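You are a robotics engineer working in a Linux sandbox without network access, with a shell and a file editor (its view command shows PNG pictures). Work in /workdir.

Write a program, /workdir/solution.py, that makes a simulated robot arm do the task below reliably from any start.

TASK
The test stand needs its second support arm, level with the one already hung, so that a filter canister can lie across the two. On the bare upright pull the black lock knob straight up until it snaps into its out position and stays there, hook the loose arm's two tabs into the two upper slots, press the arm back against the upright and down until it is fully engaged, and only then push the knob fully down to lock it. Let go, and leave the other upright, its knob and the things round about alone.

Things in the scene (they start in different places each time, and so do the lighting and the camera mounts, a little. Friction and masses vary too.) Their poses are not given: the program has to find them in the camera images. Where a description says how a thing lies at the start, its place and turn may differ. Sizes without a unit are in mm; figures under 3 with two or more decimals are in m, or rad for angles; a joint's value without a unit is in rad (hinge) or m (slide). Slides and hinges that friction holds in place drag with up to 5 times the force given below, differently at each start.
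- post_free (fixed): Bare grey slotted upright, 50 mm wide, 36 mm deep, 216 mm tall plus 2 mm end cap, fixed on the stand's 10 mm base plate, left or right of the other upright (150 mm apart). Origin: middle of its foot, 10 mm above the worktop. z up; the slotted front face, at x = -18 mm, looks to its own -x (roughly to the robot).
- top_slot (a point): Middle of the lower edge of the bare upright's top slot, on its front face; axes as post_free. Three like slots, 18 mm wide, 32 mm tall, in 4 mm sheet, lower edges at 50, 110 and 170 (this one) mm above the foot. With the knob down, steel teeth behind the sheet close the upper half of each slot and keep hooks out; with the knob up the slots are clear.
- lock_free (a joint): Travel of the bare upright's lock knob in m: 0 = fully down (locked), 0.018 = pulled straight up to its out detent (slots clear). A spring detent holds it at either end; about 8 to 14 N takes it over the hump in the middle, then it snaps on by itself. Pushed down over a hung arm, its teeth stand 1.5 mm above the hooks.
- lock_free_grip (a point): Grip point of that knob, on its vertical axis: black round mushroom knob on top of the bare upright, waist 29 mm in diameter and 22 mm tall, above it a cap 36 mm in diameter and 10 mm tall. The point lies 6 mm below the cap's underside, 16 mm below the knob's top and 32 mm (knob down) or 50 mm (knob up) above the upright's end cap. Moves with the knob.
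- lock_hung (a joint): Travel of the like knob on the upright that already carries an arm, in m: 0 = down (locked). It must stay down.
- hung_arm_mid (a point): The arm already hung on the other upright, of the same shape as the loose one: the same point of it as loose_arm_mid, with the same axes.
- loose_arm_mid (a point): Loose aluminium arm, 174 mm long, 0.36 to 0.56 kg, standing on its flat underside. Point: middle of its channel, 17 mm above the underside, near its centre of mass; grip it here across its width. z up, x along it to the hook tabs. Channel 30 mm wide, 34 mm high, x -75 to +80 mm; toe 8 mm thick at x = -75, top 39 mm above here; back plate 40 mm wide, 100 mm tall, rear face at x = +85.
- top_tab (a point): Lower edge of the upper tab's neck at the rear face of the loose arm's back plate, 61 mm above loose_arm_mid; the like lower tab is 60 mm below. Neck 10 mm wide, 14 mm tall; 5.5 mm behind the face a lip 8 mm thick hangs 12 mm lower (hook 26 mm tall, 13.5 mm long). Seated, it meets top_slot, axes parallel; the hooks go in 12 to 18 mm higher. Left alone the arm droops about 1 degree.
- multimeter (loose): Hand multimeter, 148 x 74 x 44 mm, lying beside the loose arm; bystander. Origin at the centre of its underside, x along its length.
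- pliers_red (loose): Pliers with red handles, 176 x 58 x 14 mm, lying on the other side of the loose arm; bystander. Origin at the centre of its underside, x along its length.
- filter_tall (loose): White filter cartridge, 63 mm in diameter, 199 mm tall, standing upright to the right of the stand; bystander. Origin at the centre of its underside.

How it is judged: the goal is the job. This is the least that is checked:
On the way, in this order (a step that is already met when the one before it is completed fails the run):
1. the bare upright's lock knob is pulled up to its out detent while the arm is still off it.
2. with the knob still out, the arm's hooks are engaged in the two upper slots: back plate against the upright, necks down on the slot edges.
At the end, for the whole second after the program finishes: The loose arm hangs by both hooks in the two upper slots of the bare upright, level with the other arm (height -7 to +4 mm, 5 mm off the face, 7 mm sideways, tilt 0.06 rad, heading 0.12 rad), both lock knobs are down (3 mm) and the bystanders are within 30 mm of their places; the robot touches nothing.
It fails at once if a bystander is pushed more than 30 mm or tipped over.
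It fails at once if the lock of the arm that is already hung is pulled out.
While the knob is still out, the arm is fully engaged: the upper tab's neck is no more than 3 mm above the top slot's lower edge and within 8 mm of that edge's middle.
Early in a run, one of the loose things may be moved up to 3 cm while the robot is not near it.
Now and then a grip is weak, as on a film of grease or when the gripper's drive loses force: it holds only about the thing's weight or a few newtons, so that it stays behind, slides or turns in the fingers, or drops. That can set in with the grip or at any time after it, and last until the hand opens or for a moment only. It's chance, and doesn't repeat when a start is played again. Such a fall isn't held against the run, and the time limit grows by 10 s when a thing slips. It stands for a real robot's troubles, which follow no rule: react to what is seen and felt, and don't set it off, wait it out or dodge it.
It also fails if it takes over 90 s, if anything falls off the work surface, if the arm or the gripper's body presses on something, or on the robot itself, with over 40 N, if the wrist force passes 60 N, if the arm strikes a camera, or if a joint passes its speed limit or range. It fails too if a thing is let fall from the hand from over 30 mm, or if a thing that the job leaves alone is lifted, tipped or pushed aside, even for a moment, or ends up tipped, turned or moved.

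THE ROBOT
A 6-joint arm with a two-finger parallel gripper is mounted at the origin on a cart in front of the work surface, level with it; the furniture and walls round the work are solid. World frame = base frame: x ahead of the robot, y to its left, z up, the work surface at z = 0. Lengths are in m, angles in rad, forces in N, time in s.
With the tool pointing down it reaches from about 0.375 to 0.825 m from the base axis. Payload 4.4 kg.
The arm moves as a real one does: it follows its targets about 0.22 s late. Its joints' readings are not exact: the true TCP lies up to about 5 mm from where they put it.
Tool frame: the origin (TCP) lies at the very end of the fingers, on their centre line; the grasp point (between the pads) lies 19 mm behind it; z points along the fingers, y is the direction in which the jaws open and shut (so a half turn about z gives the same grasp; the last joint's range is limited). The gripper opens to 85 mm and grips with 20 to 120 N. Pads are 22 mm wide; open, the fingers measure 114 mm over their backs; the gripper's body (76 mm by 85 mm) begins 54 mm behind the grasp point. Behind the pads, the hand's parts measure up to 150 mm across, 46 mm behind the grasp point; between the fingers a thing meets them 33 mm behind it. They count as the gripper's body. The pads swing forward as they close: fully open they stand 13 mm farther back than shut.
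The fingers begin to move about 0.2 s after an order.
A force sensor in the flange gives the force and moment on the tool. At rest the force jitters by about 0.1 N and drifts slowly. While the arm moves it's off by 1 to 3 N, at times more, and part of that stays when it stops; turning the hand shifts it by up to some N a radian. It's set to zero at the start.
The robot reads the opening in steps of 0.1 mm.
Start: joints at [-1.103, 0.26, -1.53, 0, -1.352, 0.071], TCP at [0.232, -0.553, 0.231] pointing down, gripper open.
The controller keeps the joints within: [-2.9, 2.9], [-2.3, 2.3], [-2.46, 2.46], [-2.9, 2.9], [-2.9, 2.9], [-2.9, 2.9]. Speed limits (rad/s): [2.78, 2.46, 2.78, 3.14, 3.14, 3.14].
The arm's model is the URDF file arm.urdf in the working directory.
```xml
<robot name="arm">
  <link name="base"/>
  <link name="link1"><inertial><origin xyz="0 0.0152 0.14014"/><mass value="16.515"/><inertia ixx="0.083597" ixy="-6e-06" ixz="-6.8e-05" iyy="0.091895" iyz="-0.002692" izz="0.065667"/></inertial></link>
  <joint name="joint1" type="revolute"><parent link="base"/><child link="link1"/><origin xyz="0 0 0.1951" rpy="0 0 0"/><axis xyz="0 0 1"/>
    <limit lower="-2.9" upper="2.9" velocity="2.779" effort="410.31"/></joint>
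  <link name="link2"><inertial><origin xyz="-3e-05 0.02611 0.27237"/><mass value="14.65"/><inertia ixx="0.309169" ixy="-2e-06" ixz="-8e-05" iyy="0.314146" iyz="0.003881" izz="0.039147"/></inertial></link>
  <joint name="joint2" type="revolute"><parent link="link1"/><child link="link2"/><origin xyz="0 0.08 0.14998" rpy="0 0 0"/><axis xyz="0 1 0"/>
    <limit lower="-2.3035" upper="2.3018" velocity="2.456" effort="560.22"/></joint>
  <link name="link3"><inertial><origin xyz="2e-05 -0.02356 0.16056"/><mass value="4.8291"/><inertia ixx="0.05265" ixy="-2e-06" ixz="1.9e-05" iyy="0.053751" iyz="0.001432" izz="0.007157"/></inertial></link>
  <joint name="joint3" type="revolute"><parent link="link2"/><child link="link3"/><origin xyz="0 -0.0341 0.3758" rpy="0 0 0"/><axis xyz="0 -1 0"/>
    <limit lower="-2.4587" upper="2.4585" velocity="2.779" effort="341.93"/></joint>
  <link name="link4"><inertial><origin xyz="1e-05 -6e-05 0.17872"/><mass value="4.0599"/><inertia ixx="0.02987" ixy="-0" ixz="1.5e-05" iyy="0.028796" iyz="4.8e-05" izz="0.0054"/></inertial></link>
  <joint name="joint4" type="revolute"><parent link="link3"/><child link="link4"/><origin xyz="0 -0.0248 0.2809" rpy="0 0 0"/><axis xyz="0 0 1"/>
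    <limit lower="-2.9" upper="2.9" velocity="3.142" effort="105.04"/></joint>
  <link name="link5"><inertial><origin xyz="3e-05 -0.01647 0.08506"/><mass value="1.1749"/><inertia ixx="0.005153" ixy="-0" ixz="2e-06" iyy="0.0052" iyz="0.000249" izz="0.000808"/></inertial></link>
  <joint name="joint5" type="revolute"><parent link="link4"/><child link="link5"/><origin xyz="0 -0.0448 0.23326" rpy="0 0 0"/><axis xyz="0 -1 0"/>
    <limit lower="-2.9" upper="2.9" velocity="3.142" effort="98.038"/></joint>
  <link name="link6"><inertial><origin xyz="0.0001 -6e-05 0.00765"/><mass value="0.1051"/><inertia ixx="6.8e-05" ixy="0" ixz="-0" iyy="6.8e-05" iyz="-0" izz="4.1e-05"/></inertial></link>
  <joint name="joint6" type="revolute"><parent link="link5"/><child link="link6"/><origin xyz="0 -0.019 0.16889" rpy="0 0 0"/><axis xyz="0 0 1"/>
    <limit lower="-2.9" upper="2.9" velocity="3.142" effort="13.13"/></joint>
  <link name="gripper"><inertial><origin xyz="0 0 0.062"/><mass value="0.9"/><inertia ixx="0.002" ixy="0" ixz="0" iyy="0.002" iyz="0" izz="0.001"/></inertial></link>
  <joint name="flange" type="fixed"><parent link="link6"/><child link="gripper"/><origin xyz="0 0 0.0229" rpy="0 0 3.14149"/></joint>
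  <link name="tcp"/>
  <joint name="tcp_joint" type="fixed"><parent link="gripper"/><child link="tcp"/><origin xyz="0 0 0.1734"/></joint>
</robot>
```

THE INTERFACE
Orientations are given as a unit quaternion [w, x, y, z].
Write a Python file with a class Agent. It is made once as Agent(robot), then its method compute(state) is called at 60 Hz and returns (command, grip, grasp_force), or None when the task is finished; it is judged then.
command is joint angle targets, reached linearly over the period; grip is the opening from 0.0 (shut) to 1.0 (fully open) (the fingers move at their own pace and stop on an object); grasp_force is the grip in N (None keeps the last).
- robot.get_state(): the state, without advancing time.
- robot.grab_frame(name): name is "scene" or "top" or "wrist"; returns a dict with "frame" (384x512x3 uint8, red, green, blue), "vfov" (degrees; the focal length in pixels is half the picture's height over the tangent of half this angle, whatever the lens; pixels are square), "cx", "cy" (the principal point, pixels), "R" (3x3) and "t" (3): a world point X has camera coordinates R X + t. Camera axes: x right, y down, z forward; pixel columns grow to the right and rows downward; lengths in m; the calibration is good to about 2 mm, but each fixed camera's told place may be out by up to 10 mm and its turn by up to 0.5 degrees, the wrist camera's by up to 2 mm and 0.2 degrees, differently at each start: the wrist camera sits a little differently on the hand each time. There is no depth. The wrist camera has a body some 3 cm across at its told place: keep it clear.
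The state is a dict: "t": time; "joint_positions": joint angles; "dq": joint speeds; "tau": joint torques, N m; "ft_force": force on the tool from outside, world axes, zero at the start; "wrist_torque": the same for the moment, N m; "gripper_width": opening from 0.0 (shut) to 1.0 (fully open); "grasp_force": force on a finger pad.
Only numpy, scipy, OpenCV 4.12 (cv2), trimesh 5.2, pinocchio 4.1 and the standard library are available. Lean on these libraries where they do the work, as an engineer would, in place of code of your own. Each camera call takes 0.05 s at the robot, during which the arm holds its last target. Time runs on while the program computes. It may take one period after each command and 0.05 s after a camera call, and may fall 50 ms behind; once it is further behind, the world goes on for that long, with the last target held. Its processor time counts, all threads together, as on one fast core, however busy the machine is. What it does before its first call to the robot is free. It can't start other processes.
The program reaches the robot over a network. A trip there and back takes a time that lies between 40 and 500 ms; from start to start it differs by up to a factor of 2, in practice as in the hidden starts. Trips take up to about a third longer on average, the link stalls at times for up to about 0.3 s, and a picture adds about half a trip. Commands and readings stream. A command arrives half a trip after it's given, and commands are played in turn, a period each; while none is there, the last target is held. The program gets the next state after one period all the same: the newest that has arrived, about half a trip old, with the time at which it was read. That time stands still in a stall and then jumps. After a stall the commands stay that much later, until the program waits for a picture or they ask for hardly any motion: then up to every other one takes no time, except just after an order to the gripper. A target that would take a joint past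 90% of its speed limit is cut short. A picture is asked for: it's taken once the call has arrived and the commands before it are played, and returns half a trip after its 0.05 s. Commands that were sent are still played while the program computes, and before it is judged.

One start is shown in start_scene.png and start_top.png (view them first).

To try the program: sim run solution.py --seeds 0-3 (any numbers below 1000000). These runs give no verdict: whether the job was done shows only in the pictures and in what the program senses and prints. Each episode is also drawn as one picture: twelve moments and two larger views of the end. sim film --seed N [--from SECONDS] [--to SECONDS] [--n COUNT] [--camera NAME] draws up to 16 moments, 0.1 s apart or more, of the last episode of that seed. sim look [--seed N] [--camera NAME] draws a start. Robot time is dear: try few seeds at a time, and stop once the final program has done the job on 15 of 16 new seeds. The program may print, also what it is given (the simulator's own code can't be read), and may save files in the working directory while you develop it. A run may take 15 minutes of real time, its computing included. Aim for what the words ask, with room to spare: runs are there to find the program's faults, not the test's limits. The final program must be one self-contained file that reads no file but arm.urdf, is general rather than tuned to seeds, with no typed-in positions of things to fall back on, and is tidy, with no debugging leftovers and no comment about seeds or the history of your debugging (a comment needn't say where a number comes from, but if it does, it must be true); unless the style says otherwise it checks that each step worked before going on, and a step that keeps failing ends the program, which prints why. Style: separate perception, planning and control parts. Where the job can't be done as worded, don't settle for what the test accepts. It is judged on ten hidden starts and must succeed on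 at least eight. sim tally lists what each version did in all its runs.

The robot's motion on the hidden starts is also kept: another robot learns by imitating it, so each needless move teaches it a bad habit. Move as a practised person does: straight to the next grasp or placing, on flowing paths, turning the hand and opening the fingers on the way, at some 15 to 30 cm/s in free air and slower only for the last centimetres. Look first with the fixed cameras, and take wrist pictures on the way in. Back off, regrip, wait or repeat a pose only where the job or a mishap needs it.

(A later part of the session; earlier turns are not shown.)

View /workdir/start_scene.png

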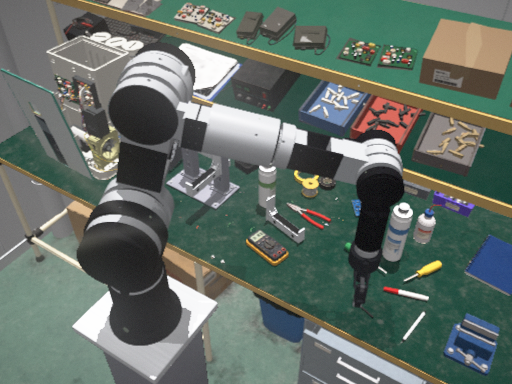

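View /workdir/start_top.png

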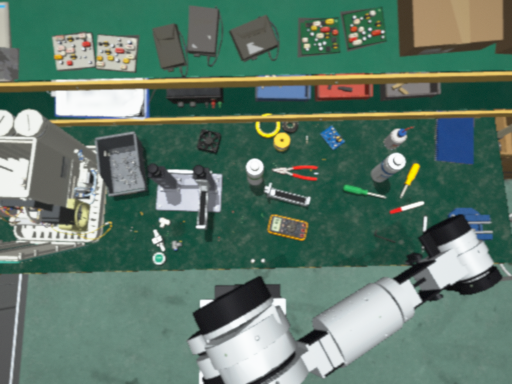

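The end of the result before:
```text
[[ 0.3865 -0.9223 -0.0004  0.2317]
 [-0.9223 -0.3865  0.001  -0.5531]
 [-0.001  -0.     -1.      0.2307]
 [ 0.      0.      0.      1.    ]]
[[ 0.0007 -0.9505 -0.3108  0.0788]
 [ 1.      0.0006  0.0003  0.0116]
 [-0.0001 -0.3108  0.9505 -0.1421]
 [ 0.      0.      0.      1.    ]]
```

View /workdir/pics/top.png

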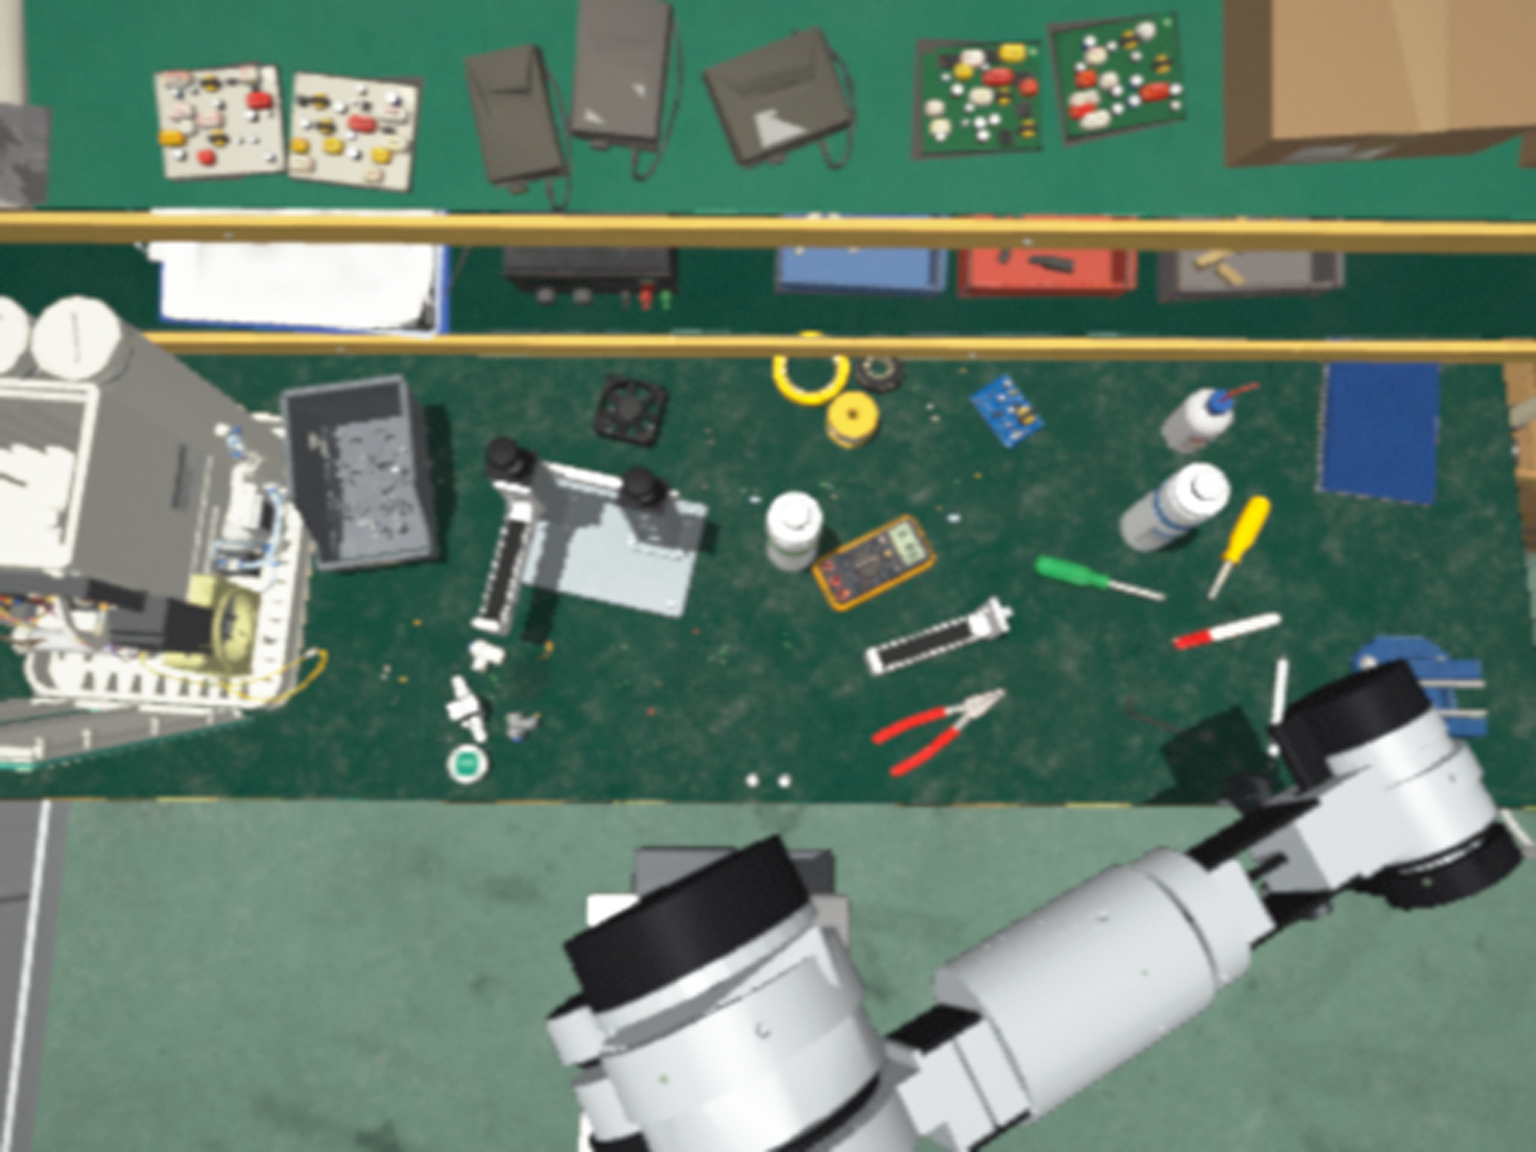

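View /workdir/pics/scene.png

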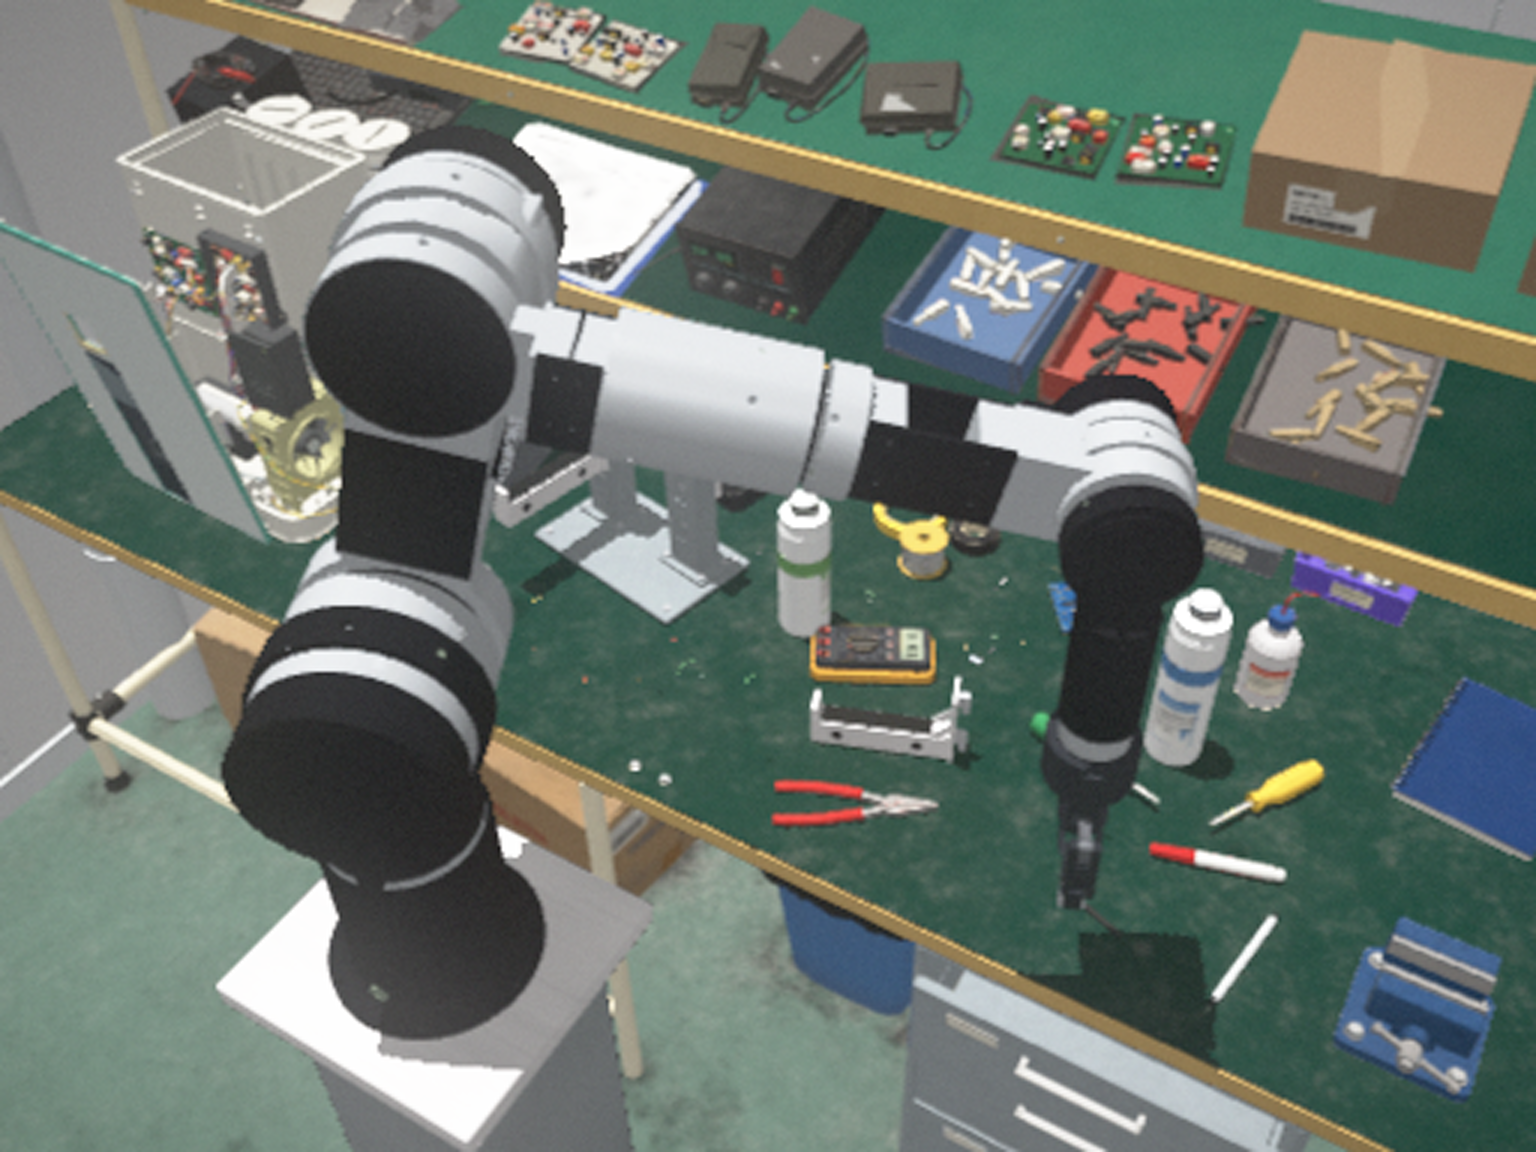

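```bash
cd /workdir; cat > dev/geo2.py <<'E'
import pickle,glob,cv2,numpy as np
np.set_printoptions(precision=4,suppress=True)
fs=sorted(glob.glob('data/start*'))
d=pickle.load(open(fs[0],'rb'))
def ray(f,u,v,s=3):
    F=192/np.tan(np.radians(f['vfov']/2));R=np.array(f['R'])
    return -R.T@f['t'], R.T@np.array([(u/s-f['cx'])/F,(v/s-f['cy'])/F,1])
def tri(a,b):
    o1,d1=ray(d['top'],*a);o2,d2=ray(d['scene'],*b)
    s=np.linalg.lstsq(np.c_[d1,-d2],o2-o1,rcond=None)[0];return (o1+s[0]*d1),(o2+s[1]*d2)
print('upper shelf screw',tri((1028,241),(1059,239)),tri((228,235),(510,93)))
print('filter',tri((796,511),(804,500)),'bottle',tri((1208,484),(1205,601)))
o,dd=ray(d['top'],1300,345);o2,a=ray(d['scene'],1200,488);_,b=ray(d['scene'],1536,612);n=np.cross(a,b);print('lower shelf',o+dd*((o2-o)@n/(dd@n)))
def onz(u,v,z):
    o,dd=ray(d['top'],u,v);return o+dd*(z-o[2])/dd[2]
print('knobs',onz(506,454,.276),onz(640,484,.276))
print('plate',[onz(*p,.01) for p in [(682,616),(708,505),(525,582)]])
# line straightness
for f in fs[:4]:
    im=pickle.load(open(f,'rb'))['top']['frame'].astype(float)
    y=im[...,0]-im[...,2]
    us=np.arange(20,400,2);vs=[]
    us=np.r_[20:510:2]
    for u in us:
        g=np.diff(y[55:85,u]);k=np.argmax(g[1:-1])+1;vs.append(55+k+.5*(g[k-1]-g[k+1])/(g[k-1]-2*g[k]+g[k+1]))
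    vs=np.array(vs);ok=np.ones(len(us),bool)
    for _ in range(5):
        p=np.polyfit((us[ok]-256)/256,vs[ok],2);r=vs-np.polyval(p,(us-256)/256);ok=abs(r)<max(.5,2*r[ok].std())
    print(p,r[ok].std())
E
python dev/geo2.py
```

```text
upper shelf screw (array([ 0.7749, -0.2944,  0.4887]), array([ 0.7737, -0.2927,  0.4877])) (array([0.7773, 0.4278, 0.4945]), array([0.7764, 0.4288, 0.4946]))
filter (array([ 0.5946, -0.0911,  0.1867]), array([ 0.5916, -0.0871,  0.1859])) bottle (array([ 0.6184, -0.5498,  0.2175]), array([ 0.6166, -0.5474,  0.216 ]))
lower shelf [ 0.7854 -0.6706  0.208 ]
knobs [0.636  0.2203 0.276 ] [0.603  0.0768 0.276 ]
plate [array([0.499 , 0.0499, 0.01  ]), array([0.6441, 0.0181, 0.01  ]), array([0.5429, 0.2514, 0.01  ])]
[ 0.1274  1.4458 71.2888] 0.39159827738403424
[ 0.5525 -7.965  68.2672] 0.3048925688756536
[ 0.5747 -4.9086 68.9276] 0.26870499464991554
[ 0.7631 -4.2372 63.1687] 0.25951080453149133
```

```bash
cd /workdir; cat > dev/explore.py <<'E'
import numpy as np, pickle, pinocchio as pin
from scipy.spatial.transform import Rotation as Ro
m=pin.buildModelFromUrdf('/workdir/arm.urdf');D=m.createData();fid=m.getFrameId('tcp')
def T(p):
    R=Ro.from_euler('ZY',[p[3],-p[4]]).as_matrix()@np.diag([1,-1,-1.]);return pin.SE3(R,p[:3]+.019*R[:,2])
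def ik(p,q):
    G=T(p)
    for _ in range(4):
        pin.framesForwardKinematics(m,D,q);e=pin.log6(D.oMf[fid].actInv(G)).vector
        q=q+np.linalg.solve(pin.computeFrameJacobian(m,D,q,fid),e)
    return q
class Agent:
    def __init__(s,r):
        s.r=r;s.g=s.run();s.log=[];s.fr=[]
    def compute(s,st):
        s.st=st;c=next(s.g,None)
        if c is None: pickle.dump((s.log,s.fr),open('/workdir/data/explore.pkl','wb'));return None
        s.log.append((st,s.p.copy(),c[0]));return c
    def snap(s,n='wrist'):
        f=s.r.grab_frame(n);f['p']=s.p.copy();f['k']=len(s.log);f['st']=s.r.get_state();s.fr.append(f)
    def go(s,p,snaps=(),hold=0,g=1.):
        p=np.array(p,float);a=s.p.copy();n=int(60*max(np.linalg.norm(p[:3]-a[:3])/.2,abs(p[3:]-a[3:]).max()/1.,.6))
        for i in range(1,n+1):
            u=i/n;s.p=a+(p-a)*(u*u*(3-2*u));s.q=ik(s.p,s.q);yield s.q,g,None
            if i in [int(x*n) for x in snaps]: s.snap()
        for i in range(int(hold*60)): yield s.q,g,None
        if hold: s.snap()
    def run(s):
        s.q=s.st['joint_positions'].copy();s.p=np.array([.2317,-.5531,.2497,-1.174,0])
        s.snap('top')
        yield from s.go([.42,-.25,.30,-.6,.1],hold=.7)
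        yield from s.go([.42,.05,.32,-.22,.5],snaps=(.5,.8),hold=.7)
        yield from s.go([.45,.11,.27,-.22,.75],hold=.7)
        yield from s.go([.44,.11,.16,-.22,.75],hold=.7)
        yield from s.go([.50,.10,.33,-.22,.35],hold=.7)
        yield from s.go([.58,.08,.33,-.22,.35],hold=.7)
        s.snap('scene')
        yield from s.go([.42,.15,.30,1.35,0],hold=.7)
        yield from s.go([.46,-.1,.30,-1.2,.35],hold=.7)
        yield from s.go([.45,-.22,.16,-1.2,.35],hold=.7)
        yield from s.go([.40,-.27,.12,0.3,.7],hold=.7)
        yield from s.go([.47,-.27,.15,-1.2,.35],hold=.7,g=0.)
E
sim run dev/explore.py --seeds 0
cat > dev/v.py <<'E'
import pickle,cv2,numpy as np
log,fr=pickle.load(open('data/explore.pkl','rb'))
ims=[f['frame'] for f in fr[1:]];ims+=[0*ims[0]]*(16-len(ims))
cv2.imwrite('pics/m.png',np.vstack([np.hstack(ims[i*4:i*4+4]) for i in range(4)])[...,::-1])
E
python dev/v.py
```

View /workdir/pics/m.png

```text
seed 0: ran (24.95 s)
  peaks (forces smoothed over 0.04 s; joint_speed as a share of its limit): {'wrist_N': 3.83, 'joint_speed': 0.89}
seed 0 drawn, picture: /workdir/pics/film_17_0.png
1 run
```

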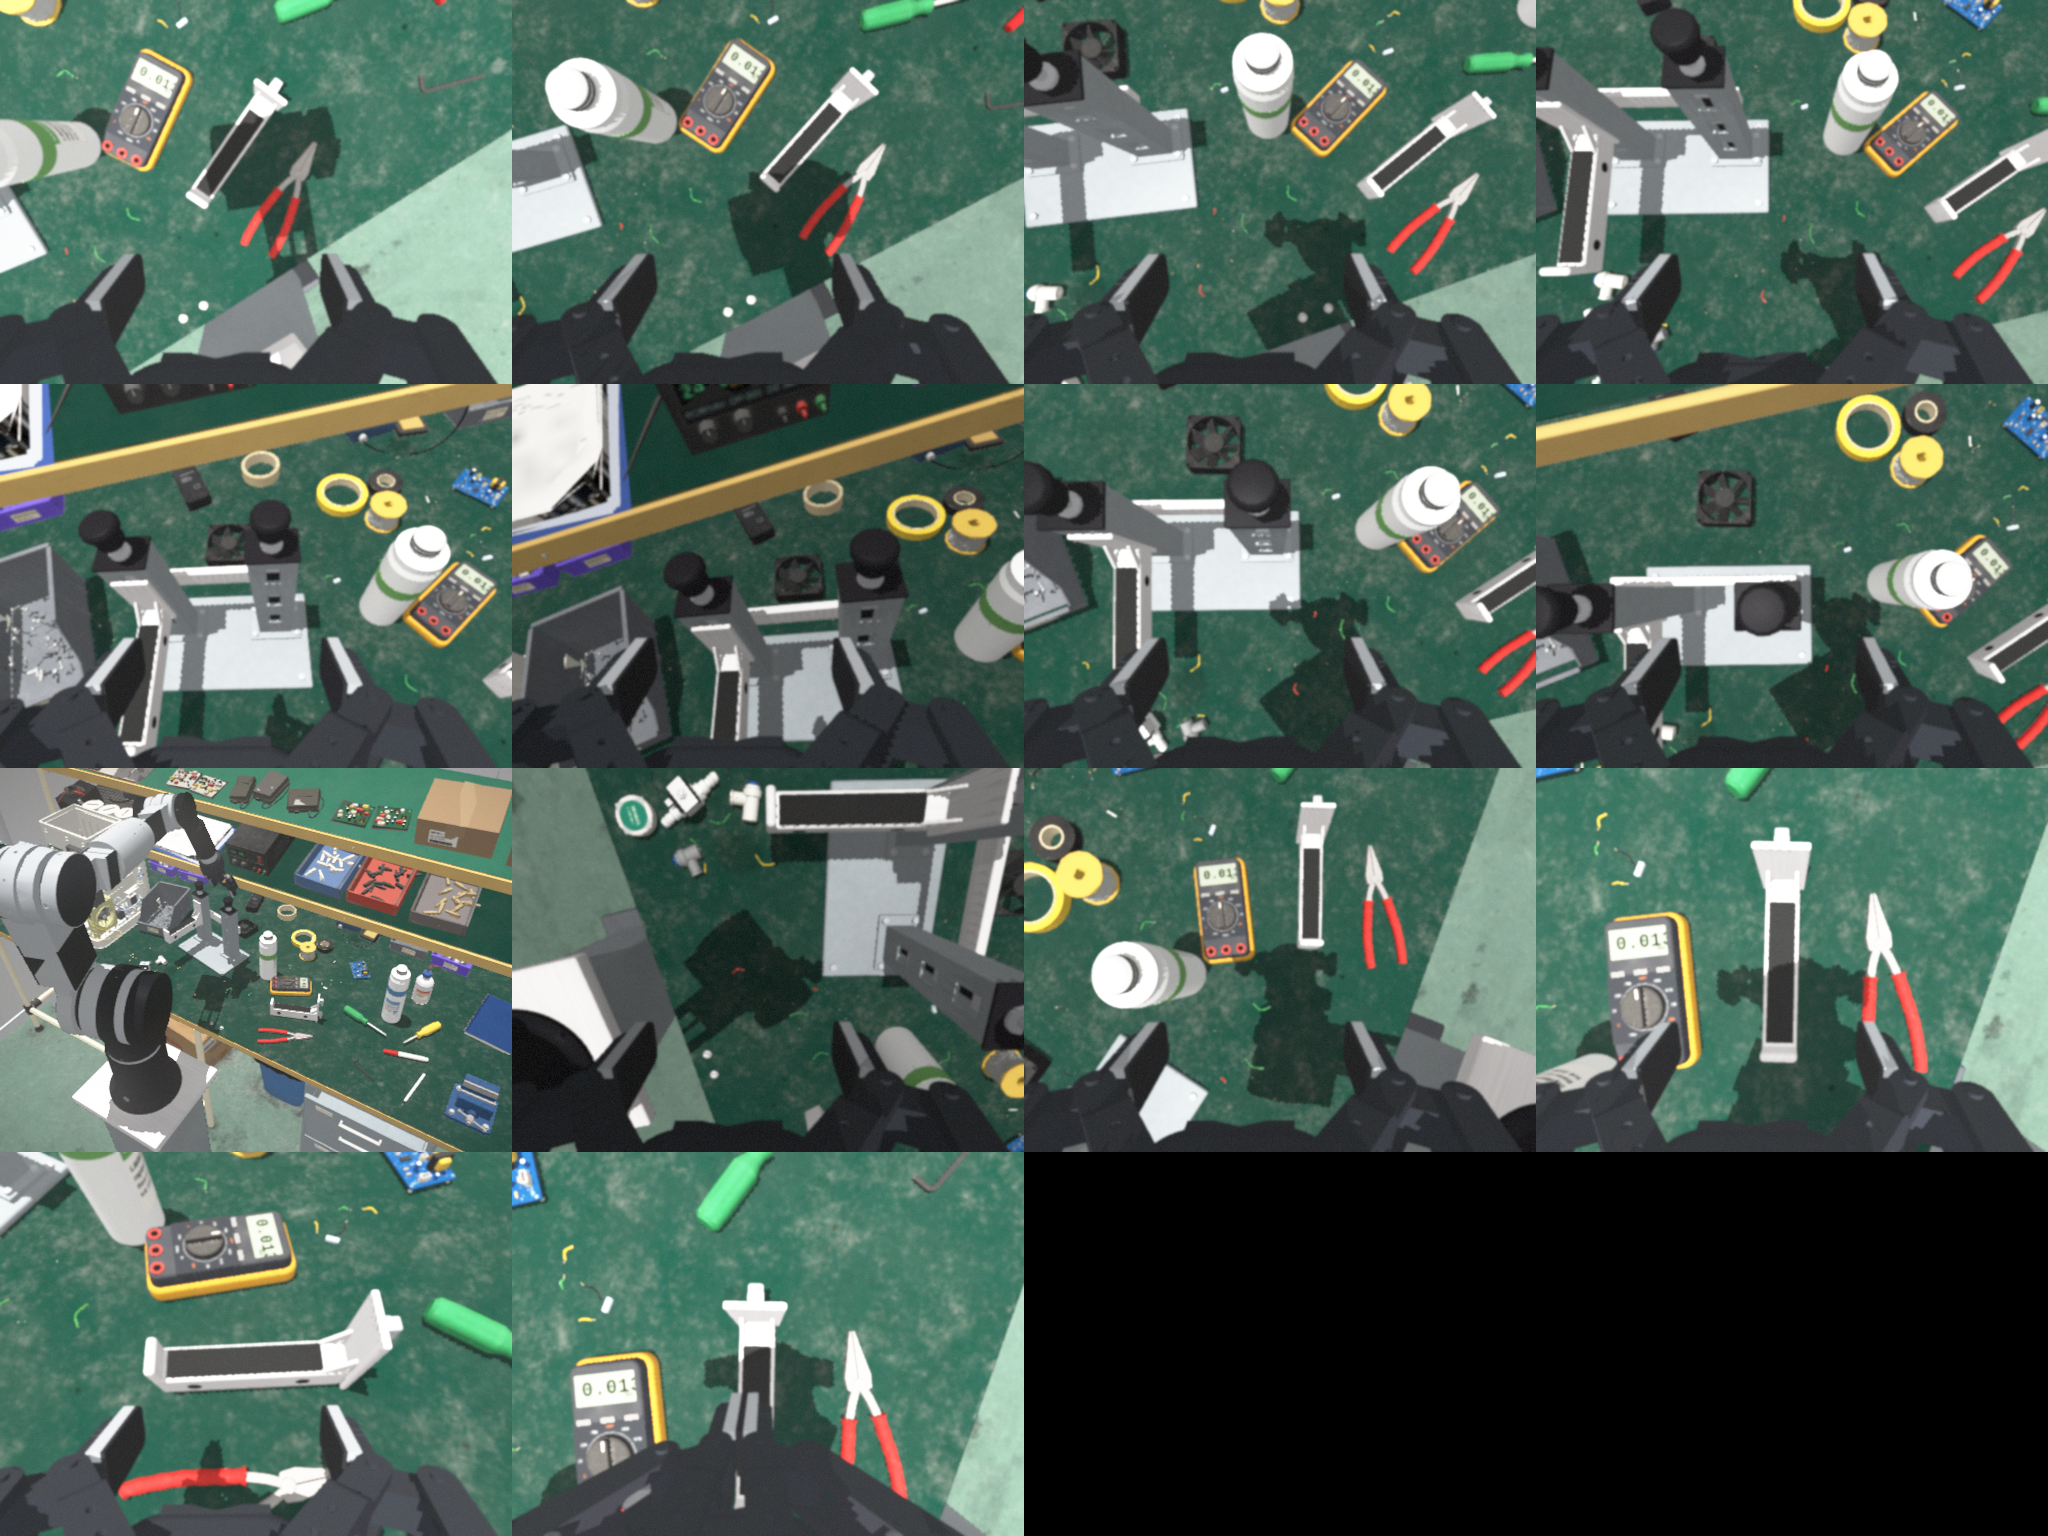

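```bash
cd /workdir; cat > dev/v.py <<'E'
import pickle,cv2,numpy as np
np.set_printoptions(precision=3,suppress=True,linewidth=200)
log,fr=pickle.load(open('data/explore.pkl','rb'))
for st,p,q in log[::24]: print(round(st['t'],2),p,q,st['joint_positions']-q,st['ft_force'],st['wrist_torque'],round(st['gripper_width'],2))
for f in fr: print(f['k'],log[f['k']-1][0]['t'] if f['k'] else 0,f['st']['t'],log[min(f['k'],len(log)-1)][0]['t'])
def c(i,x,y,w,h,s): return cv2.resize(fr[i]['frame'][y:y+h,x:x+w],None,fx=s,fy=s,interpolation=cv2.INTER_CUBIC)
cv2.imwrite('pics/z.png',np.vstack([np.hstack([c(5,70,100,256,230,4),c(6,150,130,256,230,4)]),np.hstack([c(13,130,100,320,160,3.2),c(4,0,0,320,160,3.2)])])[...,::-1])
E
python dev/v.py
```

View /workdir/pics/z.png

```text
0.0 [ 0.232 -0.553  0.25  -1.174  0.   ] [-1.103  0.259 -1.532 -0.    -1.35   0.071] [-0.     0.001  0.001  0.    -0.001 -0.   ] [0. 0. 0.] [-0.    -0.001  0.001] 1.0
0.51 [ 0.257 -0.512  0.257 -1.096  0.014] [-1.03   0.174 -1.618 -0.001 -1.336  0.066] [-0.067  0.078  0.079  0.001 -0.015  0.005] [-0.884 -0.489 -0.439] [-0.04   0.043 -0.008] 1.0
0.9 [ 0.313 -0.423  0.271 -0.927  0.043] [-0.85   0.014 -1.76  -0.003 -1.325  0.078] [-0.153  0.131  0.116  0.003 -0.01  -0.01 ] [-1.98  -0.546 -0.818] [0.007 0.057 0.006] 1.0
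1.31 [ 0.373 -0.325  0.288 -0.742  0.075] [-0.623 -0.106 -1.846 -0.009 -1.327  0.12 ] [-0.185  0.09   0.066  0.009  0.001 -0.038] [-5.066  0.561 -1.214] [0.024 0.15  0.003] 1.0
1.71 [ 0.415 -0.259  0.299 -0.617  0.097] [-0.46  -0.149 -1.865 -0.016 -1.329  0.16 ] [-0.127  0.024  0.011  0.009  0.003 -0.034] [-4.791  0.011 -1.189] [0.033 0.238 0.004] 1.0
2.11 [ 0.42 -0.25  0.3  -0.6   0.1 ] [-0.438 -0.152 -1.865 -0.017 -1.329  0.165] [-0.013 -0.004 -0.002  0.003  0.003 -0.006] [-6.316 -0.156 -1.529] [0.059 0.276 0.036] 1.0
2.5 [ 0.42 -0.25  0.3  -0.6   0.1 ] [-0.438 -0.152 -1.865 -0.017 -1.329  0.165] [-0.002 -0.004 -0.002  0.     0.001 -0.   ] [-6.87  -0.703 -1.49 ] [0.017 0.302 0.011] 1.0
3.03 [ 0.42  -0.216  0.302 -0.556  0.146] [-0.363 -0.243 -1.944 -0.029 -1.297  0.199] [-0.069  0.09   0.076  0.011 -0.032 -0.031] [-5.731 -1.68  -1.061] [-0.029  0.247  0.023] 1.0
3.43 [ 0.42  -0.11   0.309 -0.423  0.287] [-0.082 -0.492 -2.143 -0.101 -1.221  0.362] [-0.209  0.182  0.142  0.055 -0.058 -0.122] [-7.376 -1.556 -1.289] [-0.011  0.378 -0.003] 1.0
3.96 [ 0.42   0.001  0.317 -0.282  0.435] [ 0.293 -0.673 -2.291 -0.252 -1.164  0.632] [-0.251  0.11   0.094  0.105 -0.041 -0.181] [-8.026 -2.121 -3.52 ] [-0.024  0.511 -0.016] 1.0
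4.49 [ 0.42  0.05  0.32 -0.22  0.5 ] [ 0.466 -0.711 -2.335 -0.341 -1.141  0.77 ] [-0.081  0.012  0.021  0.043 -0.017 -0.066] [-8.078 -3.02  -4.316] [-0.046  0.613 -0.037] 1.0
4.9 [ 0.42  0.05  0.32 -0.22  0.5 ] [ 0.466 -0.711 -2.335 -0.341 -1.141  0.77 ] [-0.003 -0.001  0.001  0.002 -0.002 -0.003] [-8.486 -3.427 -4.901] [-0.057  0.668 -0.031] 1.0
5.43 [ 0.423  0.056  0.315 -0.22   0.525] [ 0.496 -0.716 -2.359 -0.375 -1.116  0.817] [-0.03   0.004  0.024  0.034 -0.025 -0.046] [-8.767 -3.486 -4.872] [-0.056  0.67  -0.049] 1.0
5.83 [ 0.448  0.107  0.273 -0.22   0.737] [ 0.714 -0.67  -2.541 -0.742 -0.927  1.289] [-0.142 -0.044  0.123  0.254 -0.12  -0.321] [-7.689 -4.304 -6.716] [-0.047  0.767 -0.051] 1.0
6.23 [ 0.45  0.11  0.27 -0.22  0.75] [ 0.725 -0.661 -2.55  -0.769 -0.917  1.323] [-0.006 -0.008  0.093  0.023 -0.009 -0.03 ] [-6.957 -3.573 -6.262] [-0.009  0.794 -0.047] 1.0
6.62 [ 0.45  0.11  0.27 -0.22  0.75] [ 0.725 -0.661 -2.55  -0.77  -0.917  1.324] [-0.001 -0.003  0.094  0.001 -0.001 -0.002] [-6.644 -2.926 -6.154] [-0.022  0.8   -0.065] 1.0
7.17 [ 0.442  0.11   0.185 -0.22   0.75 ] [ 0.715 -0.557 -2.68  -0.928 -0.755  1.553] [ 0.009 -0.094  0.224  0.135 -0.133 -0.191] [-6.389 -2.586 -4.923] [-0.033  0.799 -0.069] 1.0
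7.56 [ 0.44  0.11  0.16 -0.22  0.75] [ 0.706 -0.506 -2.709 -1.002 -0.703  1.645] [ 0.014 -0.04   0.253  0.06  -0.045 -0.077] [-5.371 -1.928 -5.822] [-0.033  0.794 -0.023] 1.0
7.97 [ 0.44  0.11  0.16 -0.22  0.75] [ 0.706 -0.506 -2.709 -1.002 -0.703  1.645] [ 0.002 -0.001  0.253  0.003 -0.002 -0.004] [-5.734 -2.571 -5.874] [-0.05   0.802 -0.04 ] 1.0
8.48 [ 0.457  0.107  0.208 -0.22   0.636] [ 0.632 -0.513 -2.53  -0.677 -0.795  1.255] [ 0.073  0.006  0.074 -0.318  0.092  0.371] [-5.296 -2.376 -4.4  ] [-0.037  0.726 -0.025] 1.0
8.88 [ 0.494  0.101  0.312 -0.22   0.393] [ 0.448 -0.34  -2.076 -0.269 -1.106  0.752] [ 0.129 -0.145 -0.336 -0.277  0.231  0.333] [-9.938 -4.346 -9.049] [-0.069  0.923 -0.109] 1.0
9.28 [ 0.5   0.1   0.33 -0.22  0.35] [ 0.419 -0.297 -1.991 -0.224 -1.171  0.697] [ 0.014 -0.018 -0.066 -0.037  0.045  0.039] [-8.54  -2.939 -2.34 ] [-0.052  0.524 -0.013] 1.0
9.69 [ 0.5   0.1   0.33 -0.22  0.35] [ 0.419 -0.297 -1.991 -0.224 -1.171  0.697] [ 0.002 -0.002 -0.007 -0.002  0.003  0.001] [-9.041 -3.576 -3.424] [-0.066  0.566 -0.013] 1.0
10.22 [ 0.543  0.089  0.33  -0.22   0.35 ] [ 0.356 -0.188 -1.899 -0.207 -1.141  0.636] [ 0.055 -0.104 -0.083 -0.014 -0.029  0.052] [-10.433  -2.966  -3.624] [-0.054  0.623  0.011] 1.0
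10.62 [ 0.58  0.08  0.33 -0.22  0.35] [ 0.312 -0.096 -1.815 -0.194 -1.125  0.589] [ 0.019 -0.037 -0.036 -0.006 -0.014  0.022] [-8.652 -3.672 -3.14 ] [-0.075  0.532 -0.   ] 1.0
11.01 [ 0.58  0.08  0.33 -0.22  0.35] [ 0.312 -0.096 -1.815 -0.194 -1.125  0.589] [ 0.002 -0.001 -0.003 -0.    -0.002  0.001] [-9.286 -3.015 -3.865] [-0.052  0.577  0.017] 1.0
11.67 [ 0.572  0.084  0.328 -0.138  0.332] [ 0.302 -0.111 -1.824 -0.154 -1.132  0.485] [ 0.01   0.013  0.008 -0.04   0.007  0.102] [-9.775 -3.656 -3.736] [-0.09   0.581 -0.003] 1.0
12.07 [0.525 0.104 0.32  0.318 0.23 ] [ 0.268 -0.148 -1.834  0.012 -1.226 -0.053] [ 0.022  0.028  0.017 -0.116  0.084  0.392] [-9.695 -4.934 -3.197] [-0.174  0.556  0.025] 1.0
12.47 [0.465 0.13  0.308 0.905 0.099] [ 0.322 -0.15  -1.838  0.056 -1.371 -0.592] [-0.051  0.003  0.015 -0.021  0.109  0.374] [-13.254  -8.619  -1.6  ] [-0.415  0.545  0.106] 1.0
12.87 [0.424 0.148 0.301 1.31  0.009] [ 0.426 -0.171 -1.875  0.007 -1.432 -0.884] [-0.079  0.021  0.038  0.043  0.049  0.194] [-12.733 -15.763  -1.04 ] [-0.57   0.466  0.191] 1.0
13.28 [0.42 0.15 0.3  1.35 0.  ] [ 0.439 -0.175 -1.881 -0.    -1.436 -0.911] [-0.012  0.003  0.012  0.01   0.009  0.016] [-10.779 -18.744  -1.01 ] [-0.65   0.375  0.2  ] 1.0
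13.67 [0.42 0.15 0.3  1.35 0.  ] [ 0.439 -0.175 -1.881 -0.    -1.436 -0.911] [-0.001  0.001  0.001  0.001  0.001  0.   ] [-10.154 -18.683  -0.156] [-0.627  0.353  0.212] 1.0
14.2 [0.422 0.137 0.3   1.219 0.018] [ 0.4   -0.192 -1.894  0.013 -1.428 -0.82 ] [ 0.038  0.016  0.012 -0.013 -0.008 -0.08 ] [-10.371 -18.076   0.029] [-0.606  0.355  0.197] 1.0
14.6 [0.428 0.098 0.3   0.818 0.073] [ 0.293 -0.252 -1.942  0.037 -1.388 -0.531] [ 0.081  0.045  0.037 -0.022 -0.038 -0.212] [-11.877 -15.951  -0.313] [-0.573  0.414  0.191] 1.0
14.99 [0.437 0.043 0.3   0.262 0.149] [ 0.187 -0.339 -2.02   0.011 -1.312 -0.077] [ 0.076  0.063  0.057  0.018 -0.064 -0.334] [-14.068 -11.695  -0.676] [-0.411  0.507  0.146] 1.0
15.4 [ 0.446 -0.015  0.3   -0.331  0.231] [ 0.143 -0.387 -2.081 -0.111 -1.244  0.5  ] [ 0.029  0.026  0.04   0.093 -0.052 -0.405] [-11.857  -5.477  -1.178] [-0.194  0.533  0.082] 1.0
15.8 [ 0.454 -0.065  0.3   -0.843  0.301] [ 0.135 -0.341 -2.078 -0.263 -1.244  1.043] [ 0.008 -0.046 -0.008  0.106 -0.004 -0.37 ] [-7.009 -0.567 -2.658] [0.041 0.422 0.002] 1.0
16.19 [ 0.459 -0.096  0.3   -1.155  0.344] [ 0.122 -0.262 -2.035 -0.343 -1.282  1.361] [ 0.012 -0.065 -0.043  0.056  0.028 -0.215] [-1.685 -0.483 -3.556] [ 0.183  0.237 -0.019] 1.0
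16.6 [ 0.46 -0.1   0.3  -1.2   0.35] [ 0.119 -0.248 -2.026 -0.353 -1.29   1.405] [ 0.004 -0.013 -0.015  0.008  0.005 -0.025] [-0.082 -0.424 -3.442] [0.238 0.138 0.004] 1.0
16.99 [ 0.46 -0.1   0.3  -1.2   0.35] [ 0.119 -0.248 -2.026 -0.353 -1.29   1.405] [ 0.    -0.003 -0.001  0.001  0.    -0.001] [ 0.556 -1.136 -3.458] [ 0.227  0.117 -0.011] 1.0
17.52 [ 0.457 -0.13   0.265 -1.2    0.35 ] [ 0.046 -0.234 -2.085 -0.357 -1.198  1.362] [ 0.067 -0.014  0.058  0.003 -0.092  0.042] [-0.956 -0.239 -4.266] [ 0.25   0.208 -0.042] 1.0
17.93 [ 0.451 -0.203  0.18  -1.2    0.35 ] [-0.131 -0.139 -2.18  -0.376 -0.961  1.264] [ 0.12  -0.075  0.065  0.014 -0.165  0.066] [ 0.611  0.174 -2.492] [ 0.233  0.118 -0.012] 1.0
18.32 [ 0.45 -0.22  0.16 -1.2   0.35] [-0.172 -0.104 -2.192 -0.383 -0.904  1.244] [ 0.016 -0.012  0.01   0.003 -0.033  0.012] [ 0.321 -1.647 -3.795] [ 0.192  0.136 -0.011] 1.0
18.73 [ 0.45 -0.22  0.16 -1.2   0.35] [-0.172 -0.104 -2.192 -0.383 -0.904  1.244] [ 0.002  0.     0.001  0.    -0.001  0.001] [ 0.13  -0.496 -3.032] [ 0.224  0.118 -0.006] 1.0
19.24 [ 0.445 -0.225  0.156 -1.06   0.383] [-0.19  -0.16  -2.261 -0.398 -0.827  1.11 ] [ 0.018  0.055  0.066  0.014 -0.072  0.126] [ 0.034 -0.253 -2.887] [0.236 0.109 0.001] 1.0
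19.65 [ 0.428 -0.242  0.143 -0.55   0.502] [-0.367 -0.338 -2.445 -0.169 -0.546  0.306] [ 0.144  0.128  0.124 -0.221 -0.196  0.624] [-2.158  0.121 -2.97 ] [ 0.215  0.265 -0.013] 1.0
20.04 [ 0.409 -0.261  0.128  0.017  0.634] [-0.835 -0.223 -2.343  0.744 -0.718 -1.35 ] [ 0.401 -0.128 -0.101 -0.748  0.176  1.36 ] [-6.96  -1.736 -4.135] [ 0.105  0.575 -0.012] 1.0
20.45 [ 0.4   -0.27   0.12   0.299  0.7  ] [-1.01  -0.023 -2.207  0.866 -0.956 -1.83 ] [ 0.239 -0.226 -0.158 -0.271  0.261  0.693] [-9.831 -3.569 -5.088] [-0.134  0.706  0.005] 1.0
20.85 [ 0.4  -0.27  0.12  0.3   0.7 ] [-1.01  -0.022 -2.207  0.866 -0.957 -1.831] [ 0.007 -0.001 -0.016 -0.022  0.025  0.038] [-10.585  -7.044  -5.388] [-0.382  0.786  0.037] 1.0
21.38 [ 0.401 -0.27   0.12   0.287  0.697] [-1.005 -0.031 -2.213  0.865 -0.946 -1.814] [-0.005  0.004  0.005  0.    -0.01  -0.017] [-10.685  -6.502  -5.428] [-0.371  0.798  0.044] 1.0
21.77 [ 0.417 -0.27   0.127 -0.067  0.614] [-0.781 -0.223 -2.34   0.675 -0.649 -1.185] [-0.191  0.157  0.106  0.177 -0.232 -0.507] [-9.939 -5.364 -5.854] [-0.319  0.793  0.018] 0.65
22.15 [ 0.444 -0.27   0.139 -0.648  0.479] [-0.388 -0.218 -2.36  -0.23  -0.546  0.43 ] [-0.32  -0.028  0.012  0.76  -0.054 -1.335] [-8.479 -3.106 -5.425] [-0.043  0.702 -0.022] 0.0
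22.57 [ 0.466 -0.27   0.148 -1.115  0.37 ] [-0.28  -0.031 -2.154 -0.382 -0.801  1.074] [-0.231 -0.23  -0.219  0.469  0.279 -1.189] [-7.302 -1.999 -3.886] [ 0.048  0.598 -0.05 ] 0.0
22.97 [ 0.47 -0.27  0.15 -1.2   0.35] [-0.273  0.005 -2.109 -0.374 -0.848  1.151] [-0.05  -0.109 -0.117  0.066  0.125 -0.31 ] [-3.313 -0.667 -3.332] [ 0.187  0.257 -0.025] 0.0
23.37 [ 0.47 -0.27  0.15 -1.2   0.35] [-0.273  0.005 -2.109 -0.374 -0.848  1.151] [-0.006 -0.    -0.005  0.007  0.007 -0.014] [ 0.391 -0.319 -3.117] [ 0.241  0.129 -0.011] 0.0
0 0 0.1 0.0
150 2.5833 2.7333 2.6083
195 3.4667 3.6083 3.4833
222 4.05 4.2 4.0667
282 5.175 5.325 5.1917
360 6.6083 6.7667 6.6167
438 8.0417 8.1833 8.0667
534 9.775 9.9167 9.7917
612 11.1917 11.3583 11.2167
612 11.1917 11.4667 11.2167
748 13.725 13.8667 13.7333
943 17.0917 17.2333 17.1083
1040 18.8333 18.9833 18.8583
1172 21.1667 21.3 21.1833
1304 23.475 23.6333 23.475
```

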